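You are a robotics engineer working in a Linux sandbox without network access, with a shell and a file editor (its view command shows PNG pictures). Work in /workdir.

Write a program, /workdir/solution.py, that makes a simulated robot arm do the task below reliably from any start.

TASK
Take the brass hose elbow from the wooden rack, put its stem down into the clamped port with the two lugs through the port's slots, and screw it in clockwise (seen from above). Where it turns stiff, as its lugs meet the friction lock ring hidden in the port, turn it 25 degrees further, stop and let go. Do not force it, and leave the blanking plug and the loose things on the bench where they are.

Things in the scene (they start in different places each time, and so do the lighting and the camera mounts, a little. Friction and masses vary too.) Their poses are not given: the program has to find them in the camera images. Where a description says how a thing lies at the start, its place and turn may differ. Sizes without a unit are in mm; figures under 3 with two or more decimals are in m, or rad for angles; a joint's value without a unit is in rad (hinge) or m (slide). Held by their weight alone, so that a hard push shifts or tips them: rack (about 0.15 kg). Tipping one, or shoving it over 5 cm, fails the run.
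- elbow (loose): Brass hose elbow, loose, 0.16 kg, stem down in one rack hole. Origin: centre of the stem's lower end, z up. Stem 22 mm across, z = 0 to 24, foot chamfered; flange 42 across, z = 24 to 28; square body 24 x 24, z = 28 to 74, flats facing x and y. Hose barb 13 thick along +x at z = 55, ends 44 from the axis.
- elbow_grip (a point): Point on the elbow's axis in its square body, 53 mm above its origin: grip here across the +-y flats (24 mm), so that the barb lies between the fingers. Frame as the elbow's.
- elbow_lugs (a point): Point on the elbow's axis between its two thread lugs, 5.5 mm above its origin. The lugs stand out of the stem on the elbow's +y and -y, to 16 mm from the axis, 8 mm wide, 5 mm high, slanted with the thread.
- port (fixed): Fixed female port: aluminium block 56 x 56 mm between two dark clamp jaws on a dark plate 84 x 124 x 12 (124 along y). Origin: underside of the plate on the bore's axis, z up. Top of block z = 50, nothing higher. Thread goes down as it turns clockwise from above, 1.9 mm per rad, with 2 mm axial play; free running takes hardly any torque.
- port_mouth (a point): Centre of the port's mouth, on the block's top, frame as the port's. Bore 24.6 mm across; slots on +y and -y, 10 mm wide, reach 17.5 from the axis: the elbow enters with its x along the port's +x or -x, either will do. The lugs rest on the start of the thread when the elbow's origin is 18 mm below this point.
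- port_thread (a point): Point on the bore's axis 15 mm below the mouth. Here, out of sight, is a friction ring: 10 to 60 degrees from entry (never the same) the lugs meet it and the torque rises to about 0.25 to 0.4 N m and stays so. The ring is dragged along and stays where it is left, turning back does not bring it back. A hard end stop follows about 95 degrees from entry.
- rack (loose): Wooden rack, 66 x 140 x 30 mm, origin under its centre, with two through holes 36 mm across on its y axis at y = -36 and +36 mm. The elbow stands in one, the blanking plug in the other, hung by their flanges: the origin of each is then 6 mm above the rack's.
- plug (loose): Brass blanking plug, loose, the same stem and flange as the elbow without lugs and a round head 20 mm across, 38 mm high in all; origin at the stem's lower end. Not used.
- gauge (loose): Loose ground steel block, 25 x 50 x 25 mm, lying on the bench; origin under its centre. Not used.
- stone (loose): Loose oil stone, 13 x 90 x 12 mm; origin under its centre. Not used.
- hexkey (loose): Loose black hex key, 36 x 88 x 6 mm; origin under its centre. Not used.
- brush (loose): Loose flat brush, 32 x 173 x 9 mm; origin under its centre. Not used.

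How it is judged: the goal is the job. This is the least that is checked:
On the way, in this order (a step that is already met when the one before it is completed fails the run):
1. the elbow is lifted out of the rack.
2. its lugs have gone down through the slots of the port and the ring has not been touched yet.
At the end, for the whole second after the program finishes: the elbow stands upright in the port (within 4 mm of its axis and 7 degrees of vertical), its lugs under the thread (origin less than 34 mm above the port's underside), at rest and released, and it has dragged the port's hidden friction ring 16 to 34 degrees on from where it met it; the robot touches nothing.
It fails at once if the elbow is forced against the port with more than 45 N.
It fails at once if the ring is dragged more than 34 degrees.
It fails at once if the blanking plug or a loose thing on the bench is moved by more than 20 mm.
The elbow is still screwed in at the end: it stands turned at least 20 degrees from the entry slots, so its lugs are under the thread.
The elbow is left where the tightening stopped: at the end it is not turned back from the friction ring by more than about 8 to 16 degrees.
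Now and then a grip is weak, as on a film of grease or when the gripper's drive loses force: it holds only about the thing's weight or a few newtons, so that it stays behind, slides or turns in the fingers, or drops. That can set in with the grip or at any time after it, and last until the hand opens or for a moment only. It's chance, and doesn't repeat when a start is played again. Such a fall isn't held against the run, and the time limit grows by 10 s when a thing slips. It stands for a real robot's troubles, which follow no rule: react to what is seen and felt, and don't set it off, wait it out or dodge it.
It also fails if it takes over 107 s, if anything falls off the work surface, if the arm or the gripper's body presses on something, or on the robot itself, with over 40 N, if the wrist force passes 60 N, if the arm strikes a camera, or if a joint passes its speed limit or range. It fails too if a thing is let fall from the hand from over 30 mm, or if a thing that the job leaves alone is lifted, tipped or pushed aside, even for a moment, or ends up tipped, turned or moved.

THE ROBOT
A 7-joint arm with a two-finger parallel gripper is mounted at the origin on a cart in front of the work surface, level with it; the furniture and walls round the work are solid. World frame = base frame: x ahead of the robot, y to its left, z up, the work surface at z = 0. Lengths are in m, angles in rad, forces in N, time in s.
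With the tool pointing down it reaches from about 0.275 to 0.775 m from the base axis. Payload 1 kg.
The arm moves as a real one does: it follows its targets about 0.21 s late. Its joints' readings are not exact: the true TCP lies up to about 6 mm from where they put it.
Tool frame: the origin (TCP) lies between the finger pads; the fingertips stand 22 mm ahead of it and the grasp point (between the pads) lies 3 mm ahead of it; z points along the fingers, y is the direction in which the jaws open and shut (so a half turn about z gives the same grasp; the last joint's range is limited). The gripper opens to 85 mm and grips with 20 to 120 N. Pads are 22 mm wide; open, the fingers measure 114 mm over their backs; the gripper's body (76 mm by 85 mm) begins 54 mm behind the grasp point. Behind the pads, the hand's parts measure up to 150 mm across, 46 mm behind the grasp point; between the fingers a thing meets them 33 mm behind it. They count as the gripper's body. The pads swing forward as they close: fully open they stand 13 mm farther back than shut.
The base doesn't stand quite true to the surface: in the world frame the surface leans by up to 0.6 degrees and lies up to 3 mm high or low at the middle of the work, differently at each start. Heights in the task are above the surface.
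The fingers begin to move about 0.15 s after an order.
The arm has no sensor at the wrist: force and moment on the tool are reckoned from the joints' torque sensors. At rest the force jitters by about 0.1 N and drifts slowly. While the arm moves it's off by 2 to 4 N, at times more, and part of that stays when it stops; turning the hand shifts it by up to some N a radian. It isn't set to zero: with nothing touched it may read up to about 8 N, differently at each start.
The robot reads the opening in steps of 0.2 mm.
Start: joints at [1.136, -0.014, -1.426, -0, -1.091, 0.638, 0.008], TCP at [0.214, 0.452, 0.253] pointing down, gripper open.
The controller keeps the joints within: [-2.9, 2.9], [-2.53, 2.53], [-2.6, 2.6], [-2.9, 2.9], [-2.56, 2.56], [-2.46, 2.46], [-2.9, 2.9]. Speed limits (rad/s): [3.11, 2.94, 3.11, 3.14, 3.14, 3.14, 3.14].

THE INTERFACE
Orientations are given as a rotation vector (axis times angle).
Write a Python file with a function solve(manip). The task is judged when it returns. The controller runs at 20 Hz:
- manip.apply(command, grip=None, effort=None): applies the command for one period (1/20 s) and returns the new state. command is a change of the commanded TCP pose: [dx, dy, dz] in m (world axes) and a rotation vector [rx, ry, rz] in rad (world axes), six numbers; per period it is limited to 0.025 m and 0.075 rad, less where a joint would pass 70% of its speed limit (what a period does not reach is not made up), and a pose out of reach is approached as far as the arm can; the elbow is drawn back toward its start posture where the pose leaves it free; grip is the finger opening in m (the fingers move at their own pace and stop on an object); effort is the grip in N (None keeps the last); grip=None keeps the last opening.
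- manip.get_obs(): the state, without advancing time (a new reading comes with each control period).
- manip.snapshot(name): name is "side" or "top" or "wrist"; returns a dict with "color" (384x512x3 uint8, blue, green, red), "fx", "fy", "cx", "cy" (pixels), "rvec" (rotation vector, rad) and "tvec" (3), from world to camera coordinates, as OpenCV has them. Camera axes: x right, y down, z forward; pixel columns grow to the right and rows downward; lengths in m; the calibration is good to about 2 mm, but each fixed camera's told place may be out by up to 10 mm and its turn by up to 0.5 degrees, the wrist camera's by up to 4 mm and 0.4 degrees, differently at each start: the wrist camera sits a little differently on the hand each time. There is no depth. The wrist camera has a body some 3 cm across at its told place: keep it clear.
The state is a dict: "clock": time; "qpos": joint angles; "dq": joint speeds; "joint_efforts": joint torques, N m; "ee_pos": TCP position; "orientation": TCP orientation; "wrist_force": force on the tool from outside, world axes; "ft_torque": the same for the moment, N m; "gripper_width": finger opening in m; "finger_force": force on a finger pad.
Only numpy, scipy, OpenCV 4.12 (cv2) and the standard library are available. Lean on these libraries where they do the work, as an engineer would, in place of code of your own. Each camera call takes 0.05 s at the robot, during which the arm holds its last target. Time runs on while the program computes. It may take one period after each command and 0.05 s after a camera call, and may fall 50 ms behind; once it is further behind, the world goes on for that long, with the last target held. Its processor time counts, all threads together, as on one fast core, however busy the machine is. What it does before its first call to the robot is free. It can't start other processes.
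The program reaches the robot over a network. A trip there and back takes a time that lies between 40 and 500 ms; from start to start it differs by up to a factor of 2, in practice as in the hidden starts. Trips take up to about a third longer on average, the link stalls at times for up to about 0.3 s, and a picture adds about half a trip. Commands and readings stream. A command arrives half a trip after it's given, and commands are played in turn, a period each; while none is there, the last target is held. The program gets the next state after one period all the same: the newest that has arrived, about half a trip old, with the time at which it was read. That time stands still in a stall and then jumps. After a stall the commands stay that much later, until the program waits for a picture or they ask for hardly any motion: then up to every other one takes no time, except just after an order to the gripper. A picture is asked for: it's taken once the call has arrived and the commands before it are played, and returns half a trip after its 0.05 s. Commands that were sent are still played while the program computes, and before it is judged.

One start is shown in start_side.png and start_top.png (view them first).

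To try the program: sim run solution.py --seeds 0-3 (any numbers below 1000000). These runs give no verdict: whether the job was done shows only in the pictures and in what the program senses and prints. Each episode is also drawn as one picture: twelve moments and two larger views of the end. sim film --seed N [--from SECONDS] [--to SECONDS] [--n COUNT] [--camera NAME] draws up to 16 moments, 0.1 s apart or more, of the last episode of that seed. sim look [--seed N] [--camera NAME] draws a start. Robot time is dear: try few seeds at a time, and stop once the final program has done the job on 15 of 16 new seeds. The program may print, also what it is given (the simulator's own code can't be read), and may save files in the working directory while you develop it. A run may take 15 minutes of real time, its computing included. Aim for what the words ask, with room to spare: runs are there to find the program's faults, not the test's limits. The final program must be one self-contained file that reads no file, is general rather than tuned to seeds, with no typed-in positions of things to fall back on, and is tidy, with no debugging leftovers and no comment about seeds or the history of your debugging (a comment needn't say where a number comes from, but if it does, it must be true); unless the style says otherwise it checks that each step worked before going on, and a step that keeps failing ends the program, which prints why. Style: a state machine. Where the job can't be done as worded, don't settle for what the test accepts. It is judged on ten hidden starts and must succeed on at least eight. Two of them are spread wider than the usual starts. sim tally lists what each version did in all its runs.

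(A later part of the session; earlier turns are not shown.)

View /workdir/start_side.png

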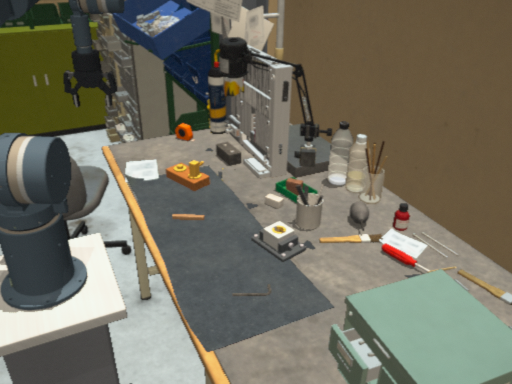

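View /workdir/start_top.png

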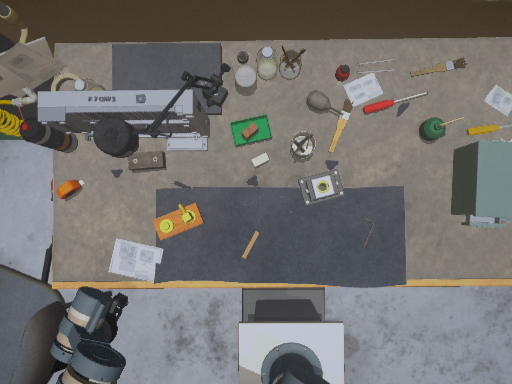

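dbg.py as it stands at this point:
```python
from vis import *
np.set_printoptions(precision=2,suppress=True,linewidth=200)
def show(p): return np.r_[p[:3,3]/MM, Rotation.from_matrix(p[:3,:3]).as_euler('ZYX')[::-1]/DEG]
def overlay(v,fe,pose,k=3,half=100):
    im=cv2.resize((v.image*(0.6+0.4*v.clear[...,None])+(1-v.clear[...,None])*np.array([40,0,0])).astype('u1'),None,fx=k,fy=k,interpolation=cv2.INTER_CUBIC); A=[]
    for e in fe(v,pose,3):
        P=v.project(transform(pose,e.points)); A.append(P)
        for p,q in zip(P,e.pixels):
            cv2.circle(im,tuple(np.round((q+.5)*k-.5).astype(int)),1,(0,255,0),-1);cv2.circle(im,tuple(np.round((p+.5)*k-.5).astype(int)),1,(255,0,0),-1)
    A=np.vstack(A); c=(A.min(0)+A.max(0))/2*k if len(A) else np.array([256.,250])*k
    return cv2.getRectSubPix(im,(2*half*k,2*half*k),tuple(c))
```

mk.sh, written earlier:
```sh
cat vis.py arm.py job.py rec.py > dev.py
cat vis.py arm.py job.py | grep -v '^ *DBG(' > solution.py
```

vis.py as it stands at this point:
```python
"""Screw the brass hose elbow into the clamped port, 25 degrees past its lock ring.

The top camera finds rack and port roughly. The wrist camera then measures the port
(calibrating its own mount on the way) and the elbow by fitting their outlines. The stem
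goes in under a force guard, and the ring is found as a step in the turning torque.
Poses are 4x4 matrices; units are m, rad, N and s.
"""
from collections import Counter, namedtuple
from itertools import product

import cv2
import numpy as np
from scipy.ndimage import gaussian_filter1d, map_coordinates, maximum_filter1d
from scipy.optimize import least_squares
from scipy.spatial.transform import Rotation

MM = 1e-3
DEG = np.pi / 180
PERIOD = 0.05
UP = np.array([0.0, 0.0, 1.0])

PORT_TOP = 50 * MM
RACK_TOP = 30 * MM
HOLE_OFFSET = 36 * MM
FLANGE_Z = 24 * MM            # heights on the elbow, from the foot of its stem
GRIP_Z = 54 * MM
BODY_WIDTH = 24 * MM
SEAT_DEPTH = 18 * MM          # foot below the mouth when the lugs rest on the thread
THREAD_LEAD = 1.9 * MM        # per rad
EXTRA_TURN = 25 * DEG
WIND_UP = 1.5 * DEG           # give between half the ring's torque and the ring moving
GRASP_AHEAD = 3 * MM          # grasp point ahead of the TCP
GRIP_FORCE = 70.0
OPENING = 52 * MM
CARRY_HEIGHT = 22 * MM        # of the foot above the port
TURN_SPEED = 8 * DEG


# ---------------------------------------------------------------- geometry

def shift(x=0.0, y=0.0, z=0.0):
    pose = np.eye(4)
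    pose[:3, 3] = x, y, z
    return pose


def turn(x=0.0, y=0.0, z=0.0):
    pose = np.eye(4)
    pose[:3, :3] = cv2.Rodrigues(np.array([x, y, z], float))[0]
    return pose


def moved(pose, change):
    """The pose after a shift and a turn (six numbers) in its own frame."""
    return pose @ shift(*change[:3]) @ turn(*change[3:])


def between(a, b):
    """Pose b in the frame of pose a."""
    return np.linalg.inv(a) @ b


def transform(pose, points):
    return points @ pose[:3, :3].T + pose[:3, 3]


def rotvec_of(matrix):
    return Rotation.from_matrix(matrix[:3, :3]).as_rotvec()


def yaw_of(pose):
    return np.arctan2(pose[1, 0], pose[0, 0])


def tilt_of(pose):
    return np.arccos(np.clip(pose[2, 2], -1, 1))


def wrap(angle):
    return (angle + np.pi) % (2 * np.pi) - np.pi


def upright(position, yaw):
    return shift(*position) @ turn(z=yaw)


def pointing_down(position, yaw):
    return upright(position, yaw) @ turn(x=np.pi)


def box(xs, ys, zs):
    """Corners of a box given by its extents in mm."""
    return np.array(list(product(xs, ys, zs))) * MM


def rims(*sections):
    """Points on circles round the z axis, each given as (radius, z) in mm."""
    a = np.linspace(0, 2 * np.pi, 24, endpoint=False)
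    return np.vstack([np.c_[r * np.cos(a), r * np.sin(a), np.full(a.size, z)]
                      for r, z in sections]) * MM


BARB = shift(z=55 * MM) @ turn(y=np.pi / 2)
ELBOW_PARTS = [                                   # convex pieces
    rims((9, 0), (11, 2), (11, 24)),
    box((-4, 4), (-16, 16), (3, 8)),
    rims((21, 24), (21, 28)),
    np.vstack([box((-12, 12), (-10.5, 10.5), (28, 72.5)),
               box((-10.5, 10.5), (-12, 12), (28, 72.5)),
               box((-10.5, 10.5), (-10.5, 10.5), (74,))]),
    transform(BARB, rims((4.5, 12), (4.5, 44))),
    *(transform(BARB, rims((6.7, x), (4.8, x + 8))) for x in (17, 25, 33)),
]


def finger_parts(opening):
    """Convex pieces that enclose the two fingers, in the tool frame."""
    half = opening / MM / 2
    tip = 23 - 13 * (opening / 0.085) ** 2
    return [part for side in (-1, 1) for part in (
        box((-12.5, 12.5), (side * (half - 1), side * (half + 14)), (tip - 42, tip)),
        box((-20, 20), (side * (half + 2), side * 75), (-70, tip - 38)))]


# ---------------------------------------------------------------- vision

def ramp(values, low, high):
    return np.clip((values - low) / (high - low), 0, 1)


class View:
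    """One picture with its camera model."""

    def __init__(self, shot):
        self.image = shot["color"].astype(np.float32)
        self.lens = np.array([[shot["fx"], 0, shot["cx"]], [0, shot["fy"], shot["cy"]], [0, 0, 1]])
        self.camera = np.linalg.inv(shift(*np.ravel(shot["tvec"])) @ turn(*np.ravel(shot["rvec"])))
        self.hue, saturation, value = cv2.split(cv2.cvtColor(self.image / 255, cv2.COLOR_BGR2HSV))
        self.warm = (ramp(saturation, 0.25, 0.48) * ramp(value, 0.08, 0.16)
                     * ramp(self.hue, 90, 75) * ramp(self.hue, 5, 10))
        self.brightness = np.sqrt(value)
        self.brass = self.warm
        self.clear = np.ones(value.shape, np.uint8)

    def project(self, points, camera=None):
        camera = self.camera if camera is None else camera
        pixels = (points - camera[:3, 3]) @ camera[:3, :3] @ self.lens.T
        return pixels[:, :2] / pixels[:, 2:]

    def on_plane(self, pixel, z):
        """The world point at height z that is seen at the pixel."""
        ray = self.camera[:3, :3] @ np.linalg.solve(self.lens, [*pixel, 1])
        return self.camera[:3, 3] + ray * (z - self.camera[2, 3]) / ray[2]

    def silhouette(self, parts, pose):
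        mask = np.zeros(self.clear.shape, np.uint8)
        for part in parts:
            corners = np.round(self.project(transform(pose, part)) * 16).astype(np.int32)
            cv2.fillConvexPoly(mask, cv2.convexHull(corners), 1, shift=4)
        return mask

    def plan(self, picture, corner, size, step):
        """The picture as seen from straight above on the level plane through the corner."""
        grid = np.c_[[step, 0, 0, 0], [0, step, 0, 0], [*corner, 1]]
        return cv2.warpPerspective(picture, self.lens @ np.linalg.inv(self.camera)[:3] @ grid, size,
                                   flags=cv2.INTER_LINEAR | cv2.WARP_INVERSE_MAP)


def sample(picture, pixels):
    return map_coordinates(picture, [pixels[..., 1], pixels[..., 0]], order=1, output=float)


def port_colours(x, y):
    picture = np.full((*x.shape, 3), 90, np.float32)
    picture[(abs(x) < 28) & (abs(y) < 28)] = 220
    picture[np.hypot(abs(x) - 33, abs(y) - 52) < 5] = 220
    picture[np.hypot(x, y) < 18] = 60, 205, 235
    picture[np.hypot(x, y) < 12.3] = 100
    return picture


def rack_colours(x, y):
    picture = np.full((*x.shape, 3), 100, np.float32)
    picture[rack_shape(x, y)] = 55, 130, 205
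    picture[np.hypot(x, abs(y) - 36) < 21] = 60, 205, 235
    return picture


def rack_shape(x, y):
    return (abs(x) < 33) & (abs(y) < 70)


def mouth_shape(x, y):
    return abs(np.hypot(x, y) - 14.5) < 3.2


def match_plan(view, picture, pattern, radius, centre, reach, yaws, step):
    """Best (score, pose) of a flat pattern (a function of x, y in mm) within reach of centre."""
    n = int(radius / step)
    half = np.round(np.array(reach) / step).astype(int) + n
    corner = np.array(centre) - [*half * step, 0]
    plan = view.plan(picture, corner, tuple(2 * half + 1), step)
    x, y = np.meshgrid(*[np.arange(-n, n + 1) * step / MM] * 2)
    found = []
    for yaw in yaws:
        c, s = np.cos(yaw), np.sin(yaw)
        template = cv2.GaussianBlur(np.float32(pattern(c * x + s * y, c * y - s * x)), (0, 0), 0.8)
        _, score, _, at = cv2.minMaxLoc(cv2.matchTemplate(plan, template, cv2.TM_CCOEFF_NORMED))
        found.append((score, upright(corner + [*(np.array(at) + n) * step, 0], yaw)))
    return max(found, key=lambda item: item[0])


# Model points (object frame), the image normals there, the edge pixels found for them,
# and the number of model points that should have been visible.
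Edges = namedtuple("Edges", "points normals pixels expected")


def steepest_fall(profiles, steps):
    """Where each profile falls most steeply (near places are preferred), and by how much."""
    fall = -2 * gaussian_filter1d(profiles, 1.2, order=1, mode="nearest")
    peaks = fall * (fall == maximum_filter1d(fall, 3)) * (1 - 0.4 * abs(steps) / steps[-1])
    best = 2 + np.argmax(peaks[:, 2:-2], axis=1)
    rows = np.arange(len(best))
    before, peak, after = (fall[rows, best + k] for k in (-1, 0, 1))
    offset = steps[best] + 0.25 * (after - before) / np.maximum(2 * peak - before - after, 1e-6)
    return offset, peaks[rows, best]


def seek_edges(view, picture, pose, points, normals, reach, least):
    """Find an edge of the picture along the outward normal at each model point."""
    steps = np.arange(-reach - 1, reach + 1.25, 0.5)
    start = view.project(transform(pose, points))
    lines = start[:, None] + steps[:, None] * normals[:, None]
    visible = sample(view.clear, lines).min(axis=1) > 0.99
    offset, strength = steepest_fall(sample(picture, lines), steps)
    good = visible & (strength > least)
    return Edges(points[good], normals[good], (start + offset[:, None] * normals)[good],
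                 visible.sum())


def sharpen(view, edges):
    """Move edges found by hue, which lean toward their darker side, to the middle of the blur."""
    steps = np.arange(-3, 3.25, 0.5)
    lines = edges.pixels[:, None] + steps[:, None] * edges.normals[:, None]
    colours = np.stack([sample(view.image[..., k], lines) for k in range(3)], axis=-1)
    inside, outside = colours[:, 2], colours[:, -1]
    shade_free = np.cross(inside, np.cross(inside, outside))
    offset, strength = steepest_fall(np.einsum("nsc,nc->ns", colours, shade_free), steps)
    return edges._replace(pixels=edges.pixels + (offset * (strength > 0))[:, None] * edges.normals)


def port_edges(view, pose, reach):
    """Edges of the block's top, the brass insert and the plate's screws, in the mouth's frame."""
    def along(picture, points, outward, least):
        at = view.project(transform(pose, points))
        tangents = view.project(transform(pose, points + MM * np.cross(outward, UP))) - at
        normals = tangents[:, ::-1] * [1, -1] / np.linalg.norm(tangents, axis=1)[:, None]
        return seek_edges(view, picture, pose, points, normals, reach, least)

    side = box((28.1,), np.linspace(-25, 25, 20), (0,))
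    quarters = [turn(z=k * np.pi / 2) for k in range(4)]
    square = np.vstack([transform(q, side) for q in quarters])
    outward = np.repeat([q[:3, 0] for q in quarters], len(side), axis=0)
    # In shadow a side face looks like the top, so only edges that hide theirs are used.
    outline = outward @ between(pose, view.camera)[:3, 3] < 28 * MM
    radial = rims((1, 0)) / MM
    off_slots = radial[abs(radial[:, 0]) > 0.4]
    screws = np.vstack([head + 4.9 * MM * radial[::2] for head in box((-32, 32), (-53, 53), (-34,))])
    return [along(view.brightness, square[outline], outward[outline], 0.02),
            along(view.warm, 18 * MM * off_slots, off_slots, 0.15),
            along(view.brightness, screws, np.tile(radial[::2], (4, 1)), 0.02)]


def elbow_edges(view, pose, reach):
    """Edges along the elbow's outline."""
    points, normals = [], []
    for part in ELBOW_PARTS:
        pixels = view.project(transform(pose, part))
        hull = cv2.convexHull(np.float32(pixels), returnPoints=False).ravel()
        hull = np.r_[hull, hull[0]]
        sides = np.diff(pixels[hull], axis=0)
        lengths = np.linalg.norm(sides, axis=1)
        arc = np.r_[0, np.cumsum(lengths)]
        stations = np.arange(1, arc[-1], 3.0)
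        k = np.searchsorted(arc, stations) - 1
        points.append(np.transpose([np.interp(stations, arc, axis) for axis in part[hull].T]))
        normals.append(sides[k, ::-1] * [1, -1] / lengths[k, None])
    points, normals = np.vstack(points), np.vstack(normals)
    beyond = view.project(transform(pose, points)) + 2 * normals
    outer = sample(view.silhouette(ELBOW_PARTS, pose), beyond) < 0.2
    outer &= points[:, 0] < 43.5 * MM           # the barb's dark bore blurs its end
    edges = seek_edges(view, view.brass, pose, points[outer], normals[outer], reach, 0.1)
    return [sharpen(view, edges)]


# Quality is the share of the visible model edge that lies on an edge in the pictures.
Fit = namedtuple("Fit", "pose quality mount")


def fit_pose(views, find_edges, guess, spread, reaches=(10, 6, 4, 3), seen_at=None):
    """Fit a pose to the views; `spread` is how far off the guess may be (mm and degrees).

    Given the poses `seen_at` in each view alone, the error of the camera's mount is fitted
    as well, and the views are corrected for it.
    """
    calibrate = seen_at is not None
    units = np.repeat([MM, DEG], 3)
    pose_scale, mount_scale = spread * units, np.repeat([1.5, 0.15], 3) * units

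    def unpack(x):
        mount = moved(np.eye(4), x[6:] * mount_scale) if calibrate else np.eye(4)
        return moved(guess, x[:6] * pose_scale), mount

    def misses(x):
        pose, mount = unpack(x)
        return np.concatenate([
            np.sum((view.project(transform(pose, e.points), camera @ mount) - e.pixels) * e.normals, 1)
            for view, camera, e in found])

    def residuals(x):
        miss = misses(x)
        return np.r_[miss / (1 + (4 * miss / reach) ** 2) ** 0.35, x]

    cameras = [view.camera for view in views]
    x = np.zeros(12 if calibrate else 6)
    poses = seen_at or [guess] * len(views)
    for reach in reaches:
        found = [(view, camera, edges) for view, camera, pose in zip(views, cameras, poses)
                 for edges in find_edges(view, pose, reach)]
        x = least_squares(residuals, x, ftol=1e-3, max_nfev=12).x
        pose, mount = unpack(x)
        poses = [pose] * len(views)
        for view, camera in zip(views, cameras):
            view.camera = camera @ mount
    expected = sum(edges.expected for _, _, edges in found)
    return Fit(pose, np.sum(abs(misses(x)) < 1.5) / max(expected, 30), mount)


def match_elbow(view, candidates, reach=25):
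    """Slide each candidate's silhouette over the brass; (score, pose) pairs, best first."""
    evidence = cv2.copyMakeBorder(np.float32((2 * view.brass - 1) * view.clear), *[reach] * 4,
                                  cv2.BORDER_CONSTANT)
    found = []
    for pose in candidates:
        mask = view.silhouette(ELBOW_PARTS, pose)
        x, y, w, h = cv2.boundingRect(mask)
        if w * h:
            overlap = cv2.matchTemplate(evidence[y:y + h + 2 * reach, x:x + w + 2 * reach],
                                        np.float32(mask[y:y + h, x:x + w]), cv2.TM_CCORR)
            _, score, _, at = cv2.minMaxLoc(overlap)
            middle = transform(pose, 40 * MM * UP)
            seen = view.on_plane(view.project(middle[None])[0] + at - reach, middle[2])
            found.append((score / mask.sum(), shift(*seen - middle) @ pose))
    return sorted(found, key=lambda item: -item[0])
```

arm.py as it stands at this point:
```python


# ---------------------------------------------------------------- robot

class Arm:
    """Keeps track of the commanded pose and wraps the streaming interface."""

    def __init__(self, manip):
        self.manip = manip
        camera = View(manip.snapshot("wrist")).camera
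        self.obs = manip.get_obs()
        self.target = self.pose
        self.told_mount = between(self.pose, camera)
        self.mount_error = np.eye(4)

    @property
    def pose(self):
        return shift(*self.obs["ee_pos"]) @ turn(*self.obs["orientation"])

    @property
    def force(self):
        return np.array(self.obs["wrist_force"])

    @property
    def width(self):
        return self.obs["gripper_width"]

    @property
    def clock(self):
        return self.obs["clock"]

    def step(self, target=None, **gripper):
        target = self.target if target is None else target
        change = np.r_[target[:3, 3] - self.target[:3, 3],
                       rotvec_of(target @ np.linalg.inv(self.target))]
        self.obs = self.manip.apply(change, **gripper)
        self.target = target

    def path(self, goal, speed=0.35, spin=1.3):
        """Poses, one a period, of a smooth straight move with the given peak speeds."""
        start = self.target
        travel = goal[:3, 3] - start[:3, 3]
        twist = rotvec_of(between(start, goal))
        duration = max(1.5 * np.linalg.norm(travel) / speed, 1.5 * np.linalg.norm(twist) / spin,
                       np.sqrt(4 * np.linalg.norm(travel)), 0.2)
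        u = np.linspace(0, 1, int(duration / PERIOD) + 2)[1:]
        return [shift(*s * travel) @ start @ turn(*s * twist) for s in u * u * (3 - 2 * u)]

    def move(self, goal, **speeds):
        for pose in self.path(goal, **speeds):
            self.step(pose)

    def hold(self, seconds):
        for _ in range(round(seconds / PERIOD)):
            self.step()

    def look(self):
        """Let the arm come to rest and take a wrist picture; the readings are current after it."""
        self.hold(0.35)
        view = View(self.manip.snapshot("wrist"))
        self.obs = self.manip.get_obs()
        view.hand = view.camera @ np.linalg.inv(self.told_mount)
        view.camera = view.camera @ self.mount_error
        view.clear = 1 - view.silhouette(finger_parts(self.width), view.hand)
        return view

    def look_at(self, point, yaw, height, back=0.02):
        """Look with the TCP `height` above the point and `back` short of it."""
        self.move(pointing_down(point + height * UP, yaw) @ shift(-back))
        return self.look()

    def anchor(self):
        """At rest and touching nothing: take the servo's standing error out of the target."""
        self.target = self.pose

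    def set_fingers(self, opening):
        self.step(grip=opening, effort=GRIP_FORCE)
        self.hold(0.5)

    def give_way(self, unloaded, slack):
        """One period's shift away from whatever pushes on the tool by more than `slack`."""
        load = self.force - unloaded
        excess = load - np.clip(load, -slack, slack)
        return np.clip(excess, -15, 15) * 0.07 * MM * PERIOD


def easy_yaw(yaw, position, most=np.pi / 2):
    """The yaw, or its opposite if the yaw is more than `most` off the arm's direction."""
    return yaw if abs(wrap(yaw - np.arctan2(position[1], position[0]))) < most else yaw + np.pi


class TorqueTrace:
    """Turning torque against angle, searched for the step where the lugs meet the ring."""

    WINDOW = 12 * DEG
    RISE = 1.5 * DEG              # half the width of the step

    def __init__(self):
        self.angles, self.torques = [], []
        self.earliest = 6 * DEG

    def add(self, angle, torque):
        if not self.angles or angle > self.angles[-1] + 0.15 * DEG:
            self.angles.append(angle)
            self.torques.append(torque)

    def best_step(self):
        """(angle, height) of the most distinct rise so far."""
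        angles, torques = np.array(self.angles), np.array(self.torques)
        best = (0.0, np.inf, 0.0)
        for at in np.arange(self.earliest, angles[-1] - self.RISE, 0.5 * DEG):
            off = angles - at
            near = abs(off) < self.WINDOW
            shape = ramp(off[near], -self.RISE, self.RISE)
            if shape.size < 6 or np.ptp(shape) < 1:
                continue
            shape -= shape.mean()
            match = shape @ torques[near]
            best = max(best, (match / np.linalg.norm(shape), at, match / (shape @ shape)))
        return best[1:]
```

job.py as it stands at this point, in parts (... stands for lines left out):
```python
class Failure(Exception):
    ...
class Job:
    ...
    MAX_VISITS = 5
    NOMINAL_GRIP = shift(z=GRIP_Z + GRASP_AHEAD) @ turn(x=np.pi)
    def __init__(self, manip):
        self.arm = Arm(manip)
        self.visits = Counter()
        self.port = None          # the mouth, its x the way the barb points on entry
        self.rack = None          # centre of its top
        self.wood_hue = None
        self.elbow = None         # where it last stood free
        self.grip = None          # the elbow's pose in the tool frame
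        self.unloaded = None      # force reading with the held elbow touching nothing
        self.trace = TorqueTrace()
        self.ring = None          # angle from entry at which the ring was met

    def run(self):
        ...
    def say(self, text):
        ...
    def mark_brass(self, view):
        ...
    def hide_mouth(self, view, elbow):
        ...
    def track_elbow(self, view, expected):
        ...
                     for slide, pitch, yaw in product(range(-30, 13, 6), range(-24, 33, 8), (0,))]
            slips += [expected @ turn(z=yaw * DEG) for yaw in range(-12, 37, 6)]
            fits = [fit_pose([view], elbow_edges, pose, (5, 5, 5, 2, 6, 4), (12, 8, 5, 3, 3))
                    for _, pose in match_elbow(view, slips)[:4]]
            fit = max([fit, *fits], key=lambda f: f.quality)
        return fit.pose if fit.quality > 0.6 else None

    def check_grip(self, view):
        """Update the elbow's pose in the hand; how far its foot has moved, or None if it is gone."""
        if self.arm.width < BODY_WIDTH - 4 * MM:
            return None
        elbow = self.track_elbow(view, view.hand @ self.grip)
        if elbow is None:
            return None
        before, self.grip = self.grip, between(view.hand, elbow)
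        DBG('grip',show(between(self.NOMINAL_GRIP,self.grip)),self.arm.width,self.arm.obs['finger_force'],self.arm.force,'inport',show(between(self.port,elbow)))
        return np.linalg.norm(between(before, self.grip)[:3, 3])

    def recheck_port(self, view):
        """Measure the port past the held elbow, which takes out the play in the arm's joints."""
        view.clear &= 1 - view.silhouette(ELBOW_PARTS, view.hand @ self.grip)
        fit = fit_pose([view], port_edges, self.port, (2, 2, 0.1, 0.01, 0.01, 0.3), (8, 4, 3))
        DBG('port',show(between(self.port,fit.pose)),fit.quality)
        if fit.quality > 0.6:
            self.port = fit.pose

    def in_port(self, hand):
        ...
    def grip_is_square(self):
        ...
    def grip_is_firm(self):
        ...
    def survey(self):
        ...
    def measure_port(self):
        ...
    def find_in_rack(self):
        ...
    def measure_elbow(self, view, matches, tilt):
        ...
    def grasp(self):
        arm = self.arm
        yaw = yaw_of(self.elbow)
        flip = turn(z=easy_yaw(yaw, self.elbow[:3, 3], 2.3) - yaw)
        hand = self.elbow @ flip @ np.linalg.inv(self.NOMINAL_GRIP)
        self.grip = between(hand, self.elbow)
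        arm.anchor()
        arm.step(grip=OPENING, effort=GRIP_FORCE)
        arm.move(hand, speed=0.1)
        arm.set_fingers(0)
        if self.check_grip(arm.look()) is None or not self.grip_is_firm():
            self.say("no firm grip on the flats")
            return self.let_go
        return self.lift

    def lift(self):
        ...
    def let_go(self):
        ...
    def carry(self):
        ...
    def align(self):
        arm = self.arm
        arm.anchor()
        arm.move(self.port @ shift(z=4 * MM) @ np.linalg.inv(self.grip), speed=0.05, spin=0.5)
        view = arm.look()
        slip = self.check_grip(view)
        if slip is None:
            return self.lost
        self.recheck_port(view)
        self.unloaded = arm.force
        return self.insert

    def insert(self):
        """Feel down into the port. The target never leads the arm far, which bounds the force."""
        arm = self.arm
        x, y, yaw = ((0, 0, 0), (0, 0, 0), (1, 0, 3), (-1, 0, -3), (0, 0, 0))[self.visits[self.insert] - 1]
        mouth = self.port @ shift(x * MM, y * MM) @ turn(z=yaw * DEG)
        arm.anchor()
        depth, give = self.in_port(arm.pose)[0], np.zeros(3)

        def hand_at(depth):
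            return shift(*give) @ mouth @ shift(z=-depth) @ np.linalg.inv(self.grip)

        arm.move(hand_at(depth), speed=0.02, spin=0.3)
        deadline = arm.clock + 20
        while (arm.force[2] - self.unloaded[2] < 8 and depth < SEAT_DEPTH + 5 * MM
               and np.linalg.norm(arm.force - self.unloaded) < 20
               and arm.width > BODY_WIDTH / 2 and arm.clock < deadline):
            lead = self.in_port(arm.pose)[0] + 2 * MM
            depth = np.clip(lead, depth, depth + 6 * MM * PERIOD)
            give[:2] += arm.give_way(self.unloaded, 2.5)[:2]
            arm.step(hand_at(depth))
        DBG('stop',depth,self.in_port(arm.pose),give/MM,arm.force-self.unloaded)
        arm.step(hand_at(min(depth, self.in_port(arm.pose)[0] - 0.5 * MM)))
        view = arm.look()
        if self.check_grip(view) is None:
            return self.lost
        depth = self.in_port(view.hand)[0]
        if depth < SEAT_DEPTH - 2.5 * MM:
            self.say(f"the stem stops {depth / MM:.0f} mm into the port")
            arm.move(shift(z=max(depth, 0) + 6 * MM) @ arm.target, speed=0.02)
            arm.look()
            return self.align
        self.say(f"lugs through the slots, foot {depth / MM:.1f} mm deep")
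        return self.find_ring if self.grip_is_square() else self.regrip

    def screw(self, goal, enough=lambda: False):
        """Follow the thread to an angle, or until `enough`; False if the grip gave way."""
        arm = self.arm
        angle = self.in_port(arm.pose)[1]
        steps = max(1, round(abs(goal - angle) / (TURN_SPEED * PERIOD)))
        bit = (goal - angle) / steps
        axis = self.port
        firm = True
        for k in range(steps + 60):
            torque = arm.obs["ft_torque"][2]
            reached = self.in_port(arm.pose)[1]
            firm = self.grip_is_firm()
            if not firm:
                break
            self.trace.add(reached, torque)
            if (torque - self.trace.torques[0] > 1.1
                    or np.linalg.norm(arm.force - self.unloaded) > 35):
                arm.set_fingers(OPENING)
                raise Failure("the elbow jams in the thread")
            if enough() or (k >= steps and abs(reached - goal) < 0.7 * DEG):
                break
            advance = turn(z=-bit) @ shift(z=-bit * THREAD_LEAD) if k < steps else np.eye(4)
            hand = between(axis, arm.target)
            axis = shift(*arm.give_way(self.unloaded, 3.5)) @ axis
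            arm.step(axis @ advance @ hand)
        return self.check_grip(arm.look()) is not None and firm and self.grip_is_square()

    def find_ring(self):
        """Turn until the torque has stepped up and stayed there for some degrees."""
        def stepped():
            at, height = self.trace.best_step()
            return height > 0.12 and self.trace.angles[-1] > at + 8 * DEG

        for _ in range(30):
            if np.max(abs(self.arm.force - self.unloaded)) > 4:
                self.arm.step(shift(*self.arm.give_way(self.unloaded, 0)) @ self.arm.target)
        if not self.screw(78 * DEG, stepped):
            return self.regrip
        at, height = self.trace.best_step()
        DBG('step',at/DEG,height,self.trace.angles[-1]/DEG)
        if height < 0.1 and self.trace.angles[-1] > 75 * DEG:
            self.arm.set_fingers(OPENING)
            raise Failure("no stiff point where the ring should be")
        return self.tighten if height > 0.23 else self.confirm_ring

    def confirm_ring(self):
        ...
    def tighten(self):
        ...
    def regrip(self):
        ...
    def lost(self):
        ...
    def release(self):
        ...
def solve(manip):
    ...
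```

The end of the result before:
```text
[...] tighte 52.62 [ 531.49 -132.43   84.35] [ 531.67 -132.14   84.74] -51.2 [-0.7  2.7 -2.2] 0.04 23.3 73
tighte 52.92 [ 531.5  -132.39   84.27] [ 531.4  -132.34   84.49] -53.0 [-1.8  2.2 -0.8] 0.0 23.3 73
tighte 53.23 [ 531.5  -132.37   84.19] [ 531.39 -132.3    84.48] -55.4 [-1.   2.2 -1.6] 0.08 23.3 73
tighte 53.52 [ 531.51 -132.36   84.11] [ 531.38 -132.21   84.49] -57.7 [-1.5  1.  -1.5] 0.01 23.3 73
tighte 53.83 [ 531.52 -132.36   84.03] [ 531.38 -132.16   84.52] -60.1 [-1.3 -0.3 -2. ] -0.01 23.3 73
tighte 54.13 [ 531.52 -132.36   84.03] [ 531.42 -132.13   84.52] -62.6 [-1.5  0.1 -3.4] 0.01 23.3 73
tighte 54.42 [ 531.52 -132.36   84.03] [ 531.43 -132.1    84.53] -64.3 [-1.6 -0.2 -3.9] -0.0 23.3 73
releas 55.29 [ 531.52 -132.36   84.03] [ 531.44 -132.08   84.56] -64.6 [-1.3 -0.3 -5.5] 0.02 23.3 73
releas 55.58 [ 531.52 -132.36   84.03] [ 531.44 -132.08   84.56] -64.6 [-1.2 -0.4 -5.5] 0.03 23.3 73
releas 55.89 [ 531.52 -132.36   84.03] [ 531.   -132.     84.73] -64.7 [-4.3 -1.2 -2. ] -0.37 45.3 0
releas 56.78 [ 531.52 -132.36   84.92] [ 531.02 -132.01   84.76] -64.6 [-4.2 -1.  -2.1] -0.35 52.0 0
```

```bash
cd /workdir; python3 - <<'E'
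def sub(f,*pairs):
    s=open(f).read()
    for a,b in pairs:
        assert a in s,a
        s=s.replace(a,b)
    open(f,'w').write(s)
def cut(f,a,b,new):
    s=open(f).read();i=s.index(a);j=s.index(b,i);open(f,'w').write(s[:i]+new+s[j:])
open('ed.py','w').write('''def sub(f,*pairs):
    s=open(f).read()
    for a,b in pairs:
        assert a in s,a
        s=s.replace(a,b)
    open(f,'w').write(s)
def cut(f,a,b,new):
    s=open(f).read();i=s.index(a);j=s.index(b,i);open(f,'w').write(s[:i]+new+s[j:])
''')
sub('vis.py',("def rims(*sections):","def rims(*sections, sides=24):"),("2 * np.pi, 24, endpoint","2 * np.pi, sides, endpoint"),("rims((21, 24), (21, 28))","rims((21, 24), (21, 28), sides=16)"),
("GRIP_FORCE =","OUTLINE_BIAS = 0.4 * MM       # the fit puts a held elbow this far back along its barb\nGRIP_FORCE ="))
cut('arm.py','        return self.look()\n','    def set_fingers','''        view = self.look()
        # At rest in free air, the gap between target and reading is a standing error.
        self.target = shift(*(self.pose - self.target)[:3, 3] / 2) @ self.target
        return view

''')
cut('arm.py','    def give_way','def easy_yaw','''    def give_way(self, give, unloaded):
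        """Update a small offset away from the load; a spring, since the joints stick."""
        load = self.force - unloaded
        excess = np.clip(load - np.clip(load, -2, 2), -12, 12)
        return give + (0.08 * MM * excess - give) * PERIOD / 1.5


''')
cut('job.py','    def check_grip','    def recheck_port','''    def check_grip(self, view, ignore=0.0):
        """How far the elbow has moved in the hand, or None if it is gone.

        The grip is updated unless the change is less than `ignore`.
        """
        if self.arm.width < BODY_WIDTH - 4 * MM:
            return None
        elbow = self.track_elbow(view, view.hand @ self.grip @ shift(-OUTLINE_BIAS))
        if elbow is None:
            return None
        grip = between(view.hand, elbow) @ shift(OUTLINE_BIAS)
        ends = np.array([[0, 0, 0], [44 * MM, 0, GRIP_Z]])
        slip = np.linalg.norm(transform(grip, ends) - transform(self.grip, ends), axis=1).max()
        DBG('grip',slip,show(between(self.NOMINAL_GRIP,grip)),self.arm.width,round(self.arm.obs['finger_force']),self.arm.force,'inport',show(between(self.port,view.hand@grip)))
        if slip > ignore:
            self.grip = grip
        return slip

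''')
s=open('job.py').read().replace("        arm.anchor()\n","");open('job.py','w').write(s)
cut('job.py','    def insert','    def find_ring','''    def insert(self):
        """Feel down into the port, wiggling where the lugs catch.

        The target leads the arm by little, and by less under load, which bounds the force
        however late the readings are.
        """
        arm = self.arm
        depth, give, caught = self.in_port(arm.target)[0], np.zeros(3), 0.0
        deadline = arm.clock + 22
        while caught < 6 and arm.width > BODY_WIDTH / 2 and arm.clock < deadline:
            load = arm.force - self.unloaded
            reached = self.in_port(arm.pose)[0]
            seated = load[2] > 6 and reached > SEAT_DEPTH - MM
            if seated or reached > SEAT_DEPTH + 4 * MM or np.linalg.norm(load) > 28:
                break
            caught += PERIOD * (load[2] > 4)
            lead = np.interp(load[2], (2, 9, 14), (2, 0, -1)) * MM
            depth = min(depth + 7 * MM * PERIOD, reached + lead)
            give = arm.give_way(give, self.unloaded) * (1, 1, 0)
            x, y, yaw = min(caught, 1 + caught / 4) * np.sin(caught * np.array([-3.1, 2.2, 4.3]))
            fade = ramp(reached, 12 * MM, 8 * MM)
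            elbow = moved(self.port, (fade * x * MM, fade * y * MM / 2, -depth, 0, 0, yaw * DEG))
            arm.step(shift(*give) @ elbow @ np.linalg.inv(self.grip))
        DBG('stop',depth,reached,give/MM,load,'caught',caught)
        arm.step(shift(z=depth - reached + AXIAL_PLAY / 2) @ arm.target)
        view = arm.look()
        if self.check_grip(view, ignore=1.5 * MM) is None:
            return self.lost
        self.recheck_port(view)
        depth = self.in_port(view.hand)[0]
        if depth < SEAT_DEPTH - 2 * MM:
            self.say(f"the stem stops {depth / MM:.0f} mm into the port")
            arm.move(shift(z=max(depth, 0) + 10 * MM) @ arm.target, speed=0.03)
            return self.align
        self.say(f"lugs through the slots, foot {depth / MM:.1f} mm deep")
        if seated and abs(reached - depth) < 1.5 * MM:
            self.seat = reached
        return self.find_ring if self.grip_is_square() else self.regrip

    def screw(self, goal, enough=lambda: False):
        """Follow the thread to an angle, or until `enough`; False if the grip gave way."""
        def hand_at(angle):
            depth = self.seat - AXIAL_PLAY / 2 + THREAD_LEAD * angle
            return self.port @ upright(-depth * UP, -angle) @ np.linalg.inv(self.grip)

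        arm = self.arm
        angle, give = self.in_port(arm.target)[1], np.zeros(3)
        arm.move(hand_at(angle), speed=0.01, spin=0.15)
        deadline = arm.clock + abs(goal - angle) / TURN_SPEED + 4
        while (firm := self.grip_is_firm()) and arm.clock < deadline:
            reached, torque = self.in_port(arm.pose)[1], arm.obs["ft_torque"][2]
            self.trace.add(reached, torque)
            if (torque - self.trace.torques[0] > 1.1
                    or np.linalg.norm(arm.force - self.unloaded) > 35):
                arm.set_fingers(OPENING)
                raise Failure("the elbow jams in the thread")
            if enough() or (angle == goal and abs(reached - goal) < DEG):
                break
            angle = np.clip(goal, angle - TURN_SPEED * PERIOD, angle + TURN_SPEED * PERIOD)
            give = arm.give_way(give, self.unloaded)
            arm.step(shift(*give) @ hand_at(angle))
        slip = self.check_grip(arm.look(), ignore=1.5 * MM)
        return firm and slip is not None and self.grip_is_square()

''')
cut('job.py','        for _ in range(30):','        if not self.screw(78','')
sub('job.py',("        self.trace = T","        self.seat = SEAT_DEPTH    # depth at which the lugs were felt to rest\n        self.trace = T"))
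sub('vis.py',("THREAD_LEAD =","AXIAL_PLAY = 2 * MM\nTHREAD_LEAD ="))
E
sh mk.sh; sim run dev.py --seeds 0-0;  sim run dev.py --seeds 5-7
```

```text
seed 0: ran (46.38 s, 0.92 s of it while the program computed)
  peaks (forces smoothed over 0.04 s; joint_speed as a share of its limit): {'wrist_N': 14.56, 'joint_speed': 0.39}
  printed:
    d/r_219281_2216.pkl
       > survey 0.3
           0.8859 0.9132
       > measure_port 0.3
           [ 521.49 -134.19   51.5     0.6     0.63  -21.86] 0.9762 [-1.21 -1.32 -0.32  0.04  0.18  0.05]
       > find_in_rack 9.4
           elbow 0.8895 [478.69 223.05   8.2   -0.01   0.15 -22.97] 0.9906
           elbow [478.57 223.09   8.22   0.09   0.36 -23.01] 0.9865
       > grasp 14.1
           grip 0.0011 [ 0.4  -0.39 -0.09 -0.04  0.51 -0.03] 0.0233 69 [ 2.61 -1.83  5.44] inport [-171.69  315.51  -47.87   -0.5     0.11   -1.18]
       > lift 16.3
           grip 0.0006 [ 0.41 -0.31  0.49 -0.04  0.89 -0.03] 0.0233 69 [ 3.81 -2.77 -8.55] inport [-172.12  315.35  -37.06   -0.54    0.53   -1.18]
       > carry 17.7
           grip 0.0007 [-0.06 -0.34 -0.03 -0.04  0.98  0.01] 0.0233 68 [ 4.03 -0.46 -6.38] inport [17.43  4.45 21.3   0.    0.05  0.09]
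           port [-0.1  -0.11 -0.    0.    0.    0.04] 0.9444
       > align 21.2
           grip 0.0003 [-0.03 -0.31 -0.29 -0.01  0.76 -0.06] 0.0233 68 [ 5.37 -0.11 -6.8 ] inport [ 0.41  0.63  3.86  0.04 -0.3  -0.07]
           port [ 0.09 -0.08  0.   -0.    0.   -0.01] 0.9565
       > insert 22.8
           stop 0.0199 0.0189 [-0. -0.  0.] [-3.07 -0.85 11.04] caught 0.15
           grip 0.0002 [-0.16 -0.38 -0.24 -0.05  0.93 -0.05] 0.0233 70 [ 0.95 -0.73  8.83] inport [  0.13   0.2  -18.86  -0.06   0.06   0.07]
           port [ 0.13 -0.13 -0.   -0.    0.   -0.03] 0.9231
     30.9 s  lugs through the slots, foot 18.9 mm deep
       > find_ring 30.9
           grip 0.0001 [-0.12 -0.34 -0.31 -0.04  0.83  0.01] 0.0233 69 [ 3.25 -1.66 -1.68] inport [  0.03   0.42 -19.66  -0.01  -0.01 -53.84]
           step 41.0 0.3193 49.32
       > tighten 38.8
     38.8 s  ring met 41.0 degrees from entry, 0.32 N m
           grip 0.0001 [-0.1  -0.33 -0.22 -0.04  0.87  0.01] 0.0233 69 [ 3.78 -1.3  -1.33] inport [  0.01   0.42 -19.95  -0.02   0.03 -67.44]
       > release 42.0
           [ -0.46   1.27 -21.61   0.12   4.08 -63.08]
     44.8 s  done: turned 25.0 degrees past the ring; the elbow rests 63.1 degrees from entry, 21.6 mm deep, leaning 4.1 degrees
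seed 0 drawn, picture: /workdir/pics/film_11_0.png
1 run
seed 5: ran (43.88 s, 1.04 s of it while the program computed)
  peaks (forces smoothed over 0.04 s; joint_speed as a share of its limit): {'wrist_N': 15.35, 'joint_speed': 0.45}
  printed:
    d/r_219354_0162.pkl
       > survey 0.5
           0.8045 0.8674
       > measure_port 0.5
           [ 515.2  -106.29   45.07    0.62    0.69   -9.89] 0.9947 [-1.01  3.44  0.9  -0.    0.03  0.04]
       > find_in_rack 9.5
           elbow 0.8007 [491.31  82.68   1.22  -0.12   0.08 -48.39] 0.931
           elbow [491.84  82.97   2.45  -0.11   0.29 -48.15] 0.9532
       > grasp 12.8
           grip 0.0018 [-0.33  0.14 -0.79 -0.01  1.11 -0.1 ] 0.0233 70 [ 0.82 -5.75 10.54] inport [-54.64 182.31 -45.6   -0.12   0.35 -38.37]
       > lift 15.0
           grip 0.0002 [-0.34  0.1  -0.96 -0.09  1.01 -0.11] 0.0233 69 [ 3.07 -6.01 -3.73] inport [-55.3  182.22 -35.54  -0.26   0.28 -38.37]
       > carry 16.4
           grip 0.0003 [-0.54 -0.   -1.1  -0.12  1.1  -0.13] 0.0233 69 [ 1.93 -4.64 -2.06] inport [17.93  3.35 23.92 -0.07 -0.11 -0.31]
           port [-0.16  0.16  0.01  0.   -0.    0.02] 1.0
       > align 19.1
           grip 0.0002 [-0.41  0.05 -1.19 -0.1   0.93 -0.13] 0.0233 69 [ 2.28 -4.91 -2.34] inport [ 0.54  0.04  3.79  0.02 -0.26 -0.  ]
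           port [ 0.13 -0.14  0.   -0.   -0.   -0.01] 0.9773
       > insert 20.7
           stop 0.0203 0.019 [0. 0. 0.] [-0.98  1.46  6.06] caught 0.1
           grip 0.0003 [-0.68 -0.01 -1.15 -0.1   1.2  -0.13] 0.0233 71 [-1.63 -4.05 14.18] inport [  0.    -0.42 -19.06  -0.02   0.16  -0.02]
           port [ 0.06 -0.08 -0.    0.    0.    0.02] 1.0
     27.6 s  lugs through the slots, foot 19.1 mm deep
       > find_ring 27.6
           grip 0.0002 [-0.64  0.02 -1.11 -0.03  1.14  0.04] 0.0233 69 [ 1.64 -1.94  1.67] inport [ -0.15   0.13 -20.28   0.08   0.13 -59.66]
           step 47.5 0.2955 55.6949
       > tighten 36.2
     36.2 s  ring met 47.5 degrees from entry, 0.30 N m
           grip 0.0004 [-0.74  0.1  -0.94  0.03  1.33  0.03] 0.0233 69 [ 2.22 -2.4   1.24] inport [ -0.02   0.26 -20.5    0.14   0.32 -73.83]
       > release 39.5
           [ -0.66   1.36 -21.9    0.15   5.72 -69.19]
     42.3 s  done: turned 25.0 degrees past the ring; the elbow rests 69.2 degrees from entry, 21.9 mm deep, leaning 5.7 degrees
seed 6: ran (62.28 s, 0.98 s of it while the program computed)
  peaks (forces smoothed over 0.04 s; joint_speed as a share of its limit): {'wrist_N': 16.99, 'joint_speed': 0.39}
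  printed:
    d/r_219355_1045.pkl
       > survey 0.4
           0.8614 0.8959
       > measure_port 0.4
           [495.42 -72.04  54.54   0.37   0.88  -5.54] 0.9947 [-1.07  0.74  0.23  0.09  0.07  0.03]
       > find_in_rack 9.9
           elbow 0.8944 [473.47 267.45   8.62   0.19   0.2   36.11] 0.9829
           elbow [473.62 267.13  10.81   0.49   0.47  36.31] 0.9915
       > grasp 14.2
           grip 0.0017 [-0.59 -0.07 -1.07  0.12  0.79  0.1 ] 0.0233 70 [-0.99  3.43 11.14] inport [-53.77 335.52 -47.25  -0.27   0.7   41.94]
       > lift 16.6
           grip 0.0003 [-0.43  0.02 -1.27  0.19  0.55  0.05] 0.0233 69 [-1.23  3.9  -1.82] inport [-54.41 335.39 -38.18  -0.18   0.55  41.91]
       > carry 18.2
           grip 0.0004 [-0.83  0.   -1.35  0.21  0.87  0.06] 0.0233 69 [-0.52  2.59 -0.48] inport [17.86  5.79 21.74  0.09  0.25  0.22]
           port [-0.17 -0.02  0.01 -0.   -0.   -0.  ] 1.0
       > align 21.7
           grip 0.0005 [-0.66  0.05 -1.79  0.25  0.44  0.06] 0.0233 69 [-0.56  1.55 -0.29] inport [ 0.56  0.41  3.52  0.04 -0.53 -0.  ]
           port [ 0.09 -0.08  0.   -0.    0.    0.  ] 1.0
       > insert 23.5
           stop 0.0209 0.0196 [0. 0. 0.] [-1.6   0.83  9.95] caught 0.1
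           grip 0.0006 [-0.93 -0.   -1.24  0.24  0.98  0.17] 0.0233 71 [-4.12  2.98 17.96] inport [  0.1    0.33 -19.08  -0.01   0.42   0.09]
           port [ 0.09 -0.15 -0.   -0.    0.    0.01] 1.0
     31.8 s  lugs through the slots, foot 19.6 mm deep
       > find_ring 31.8
           grip 0.0002 [-0.68 -0.09 -1.95  0.16  0.35  0.09] 0.0233 69 [-1.53  1.78 -1.73] inport [ -0.17   0.21 -19.44  -0.1   -0.16 -18.99]
           step 6.0 0.1474 14.3492
       > confirm_ring 35.3
           grip 0.0002 [-0.7  -0.07 -1.63  0.15  0.58  0.13] 0.0233 69 [-0.3   1.24 -1.77] inport [  0.12   0.3  -19.12  -0.13   0.08  -9.25]
           grip 0.0002 [-0.67 -0.08 -1.71  0.13  0.5   0.08] 0.0233 69 [-1.15  1.46 -1.14] inport [  0.04   0.42 -19.11  -0.05  -0.05 -15.37]
           relief [np.float64(-0.3229210126559107), np.float64(-0.20545771312072855), np.float64(-0.3338458545937657)] -0.1229
       > find_ring 40.6
           grip 0.0001 [-0.64 -0.07 -1.86  0.23  0.37  0.11] 0.0233 69 [-0.74  1.03 -1.31] inport [ -0.05   0.23 -20.19  -0.02  -0.14 -37.81]
           step 24.3492 0.1774 33.3394
       > confirm_ring 44.7
           grip 0.0002 [-0.69 -0.05 -1.92  0.24  0.38  0.17] 0.0233 69 [-0.66  0.79 -1.69] inport [  0.58   0.16 -19.54  -0.03  -0.21 -28.19]
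           grip 0.0002 [-0.64 -0.05 -1.92  0.25  0.34  0.16] 0.0233 69 [-1.04  1.   -2.57] inport [  0.09   0.24 -19.93   0.05  -0.21 -34.27]
           relief [np.float64(-0.29103723313730884), np.float64(-0.1813009758706818), np.float64(-0.2127827220533547)] -0.0706
       > find_ring 50.2
           grip 0.0004 [-0.8   0.   -1.44  0.24  0.78  0.13] 0.0233 69 [-1.26  1.63  3.27] inport [ -0.21   0.4  -20.39  -0.02   0.27 -57.35]
           step 44.3394 0.2781 52.776
       > tighten 54.3
     54.3 s  ring met 44.3 degrees from entry, 0.28 N m
           grip 0.0005 [-0.85 -0.07 -1.31  0.14  0.92  0.13] 0.0233 69 [-1.66  1.27  2.35] inport [ -0.23   0.51 -20.69  -0.11   0.39 -70.75]
       > release 57.7
           [ -0.87   1.28 -21.99   0.1    4.98 -66.48]
     60.6 s  done: turned 25.0 degrees past the ring; the elbow rests 66.5 degrees from entry, 22.0 mm deep, leaning 5.0 degrees
seed 7: ran (41.63 s, 0.67 s of it while the program computed)
  peaks (forces smoothed over 0.04 s; joint_speed as a share of its limit): {'wrist_N': 16.83, 'joint_speed': 0.39}
  printed:
    d/r_219355_1002.pkl
       > survey 0.3
           0.924 0.932
       > measure_port 0.3
           [441.77 -57.95  49.79   0.57   0.51 -12.23] 0.9365 [1.15 0.63 0.19 0.1  0.05 0.  ]
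       > find_in_rack 9.3
           elbow 0.8899 [478.97 235.57   7.68   0.     0.16 -15.8 ] 0.9829
           elbow [478.95 235.71   7.53   0.14   0.34 -15.72] 0.9829
       > grasp 13.5
           grip 0.001 [ 0.18 -0.02 -0.4  -0.06  0.51  0.15] 0.0233 70 [-0.92 -6.4  10.77] inport [-24.66 294.67 -45.36  -0.42   0.17  -3.35]
       > lift 15.9
           grip 0.0003 [ 0.44  0.06 -0.46 -0.    0.22  0.11] 0.0233 68 [ 0.36 -5.06 -1.9 ] inport [-24.94 294.48 -35.06  -0.41  -0.06  -3.38]
       > carry 17.4
           grip 0.0006 [-0.13  0.03 -0.62 -0.04  0.65  0.07] 0.0233 68 [ 0.93 -4.42 -1.28] inport [18.    4.01 22.47 -0.03  0.36 -0.03]
           port [-0.1  -0.09  0.01 -0.   -0.    0.06] 1.0
       > align 20.6
           grip 0.0006 [ 0.03  0.07 -1.22 -0.    0.12  0.05] 0.0233 68 [ 1.71 -4.43 -1.64] inport [ 0.81  0.08  3.37  0.04 -0.63 -0.02]
           port [ 0.07 -0.01  0.01  0.   -0.    0.01] 1.0
       > insert 22.2
           stop 0.0203 0.0193 [-0.  0.  0.] [-1.8   0.42  6.51] caught 0.05
           grip 0.0005 [-0.27  0.04 -0.87 -0.04  0.62  0.03] 0.0233 71 [-2.92 -3.42 16.6 ] inport [  0.14  -0.09 -19.    -0.04   0.41  -0.02]
           port [ 0.18 -0.06  0.01 -0.   -0.   -0.03] 1.0
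     29.8 s  lugs through the slots, foot 19.4 mm deep
       > find_ring 29.8
           grip 0.0002 [-0.09  0.03 -1.03 -0.08  0.36  0.19] 0.0233 69 [ 2.05 -3.78 -4.78] inport [ -0.18   0.07 -19.05  -0.07   0.19 -24.91]
           step 12.5 0.3443 20.8693
       > tighten 34.0
     34.0 s  ring met 12.5 degrees from entry, 0.34 N m
           grip 0.0003 [-0.18  0.06 -1.07 -0.04  0.41  0.12] 0.0233 70 [-1.71 -1.72  3.54] inport [ -0.09  -0.04 -19.6   -0.07   0.21 -38.92]
       > release 37.4
           [ -1.14   0.41 -20.53   0.09   4.7  -34.91]
     40.0 s  done: turned 25.0 degrees past the ring; the elbow rests 34.9 degrees from entry, 20.5 mm deep, leaning 4.7 degrees
seed 5 drawn, picture: /workdir/pics/film_14_5.png
seed 6 drawn, picture: /workdir/pics/film_14_6.png
seed 7 drawn, picture: /workdir/pics/film_14_7.png
3 run
```

```bash
cd /workdir; cat > pl.py <<'E'
from dbg import *
import pickle,sys
P=[]
for f in sys.argv[1:]:
    d=pickle.load(open(f,'rb'));L=[l for l in d[1] if l[0] in('find_ring','confirm_ring','tighten','slow','regrip','release')]
    if not L: continue
    y=np.unwrap([yaw_of(turn(*l[3]['orientation'])) for l in L]);a=(y[0]-y)/DEG;T=np.array([l[3]['ft_torque'][2] for l in L]);T-=T[0];F=np.array([l[3]['wrist_force'][2] for l in L])
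    im=np.full((280,900,3),255,'u1')
    for k in range(-2,7): cv2.line(im,(0,210-35*k),(900,210-35*k),(220,)*3 if k else (0,0,0))
    for k in range(9): cv2.line(im,(100*k,0),(100*k,300),(220,)*3)
    cv2.polylines(im,[np.c_[a*10,210-(F-F[-1])*3.5].astype('i4')],False,(0,190,0));cv2.polylines(im,[np.c_[a*10,210-T*350].astype('i4')],False,(200,0,0));cv2.putText(im,f,(5,20),0,.6,(0,0,0));P.append(im)
P.append(P[0]*0)
cv2.imwrite('m.png',np.vstack([np.hstack(P[i:i+2]) for i in range(0,len(P)-1,2)]))
E
python3 pl.py d/p1* d/r_2192* d/r_2193* d/r_2189* d/r_2168*
```

View /workdir/m.png

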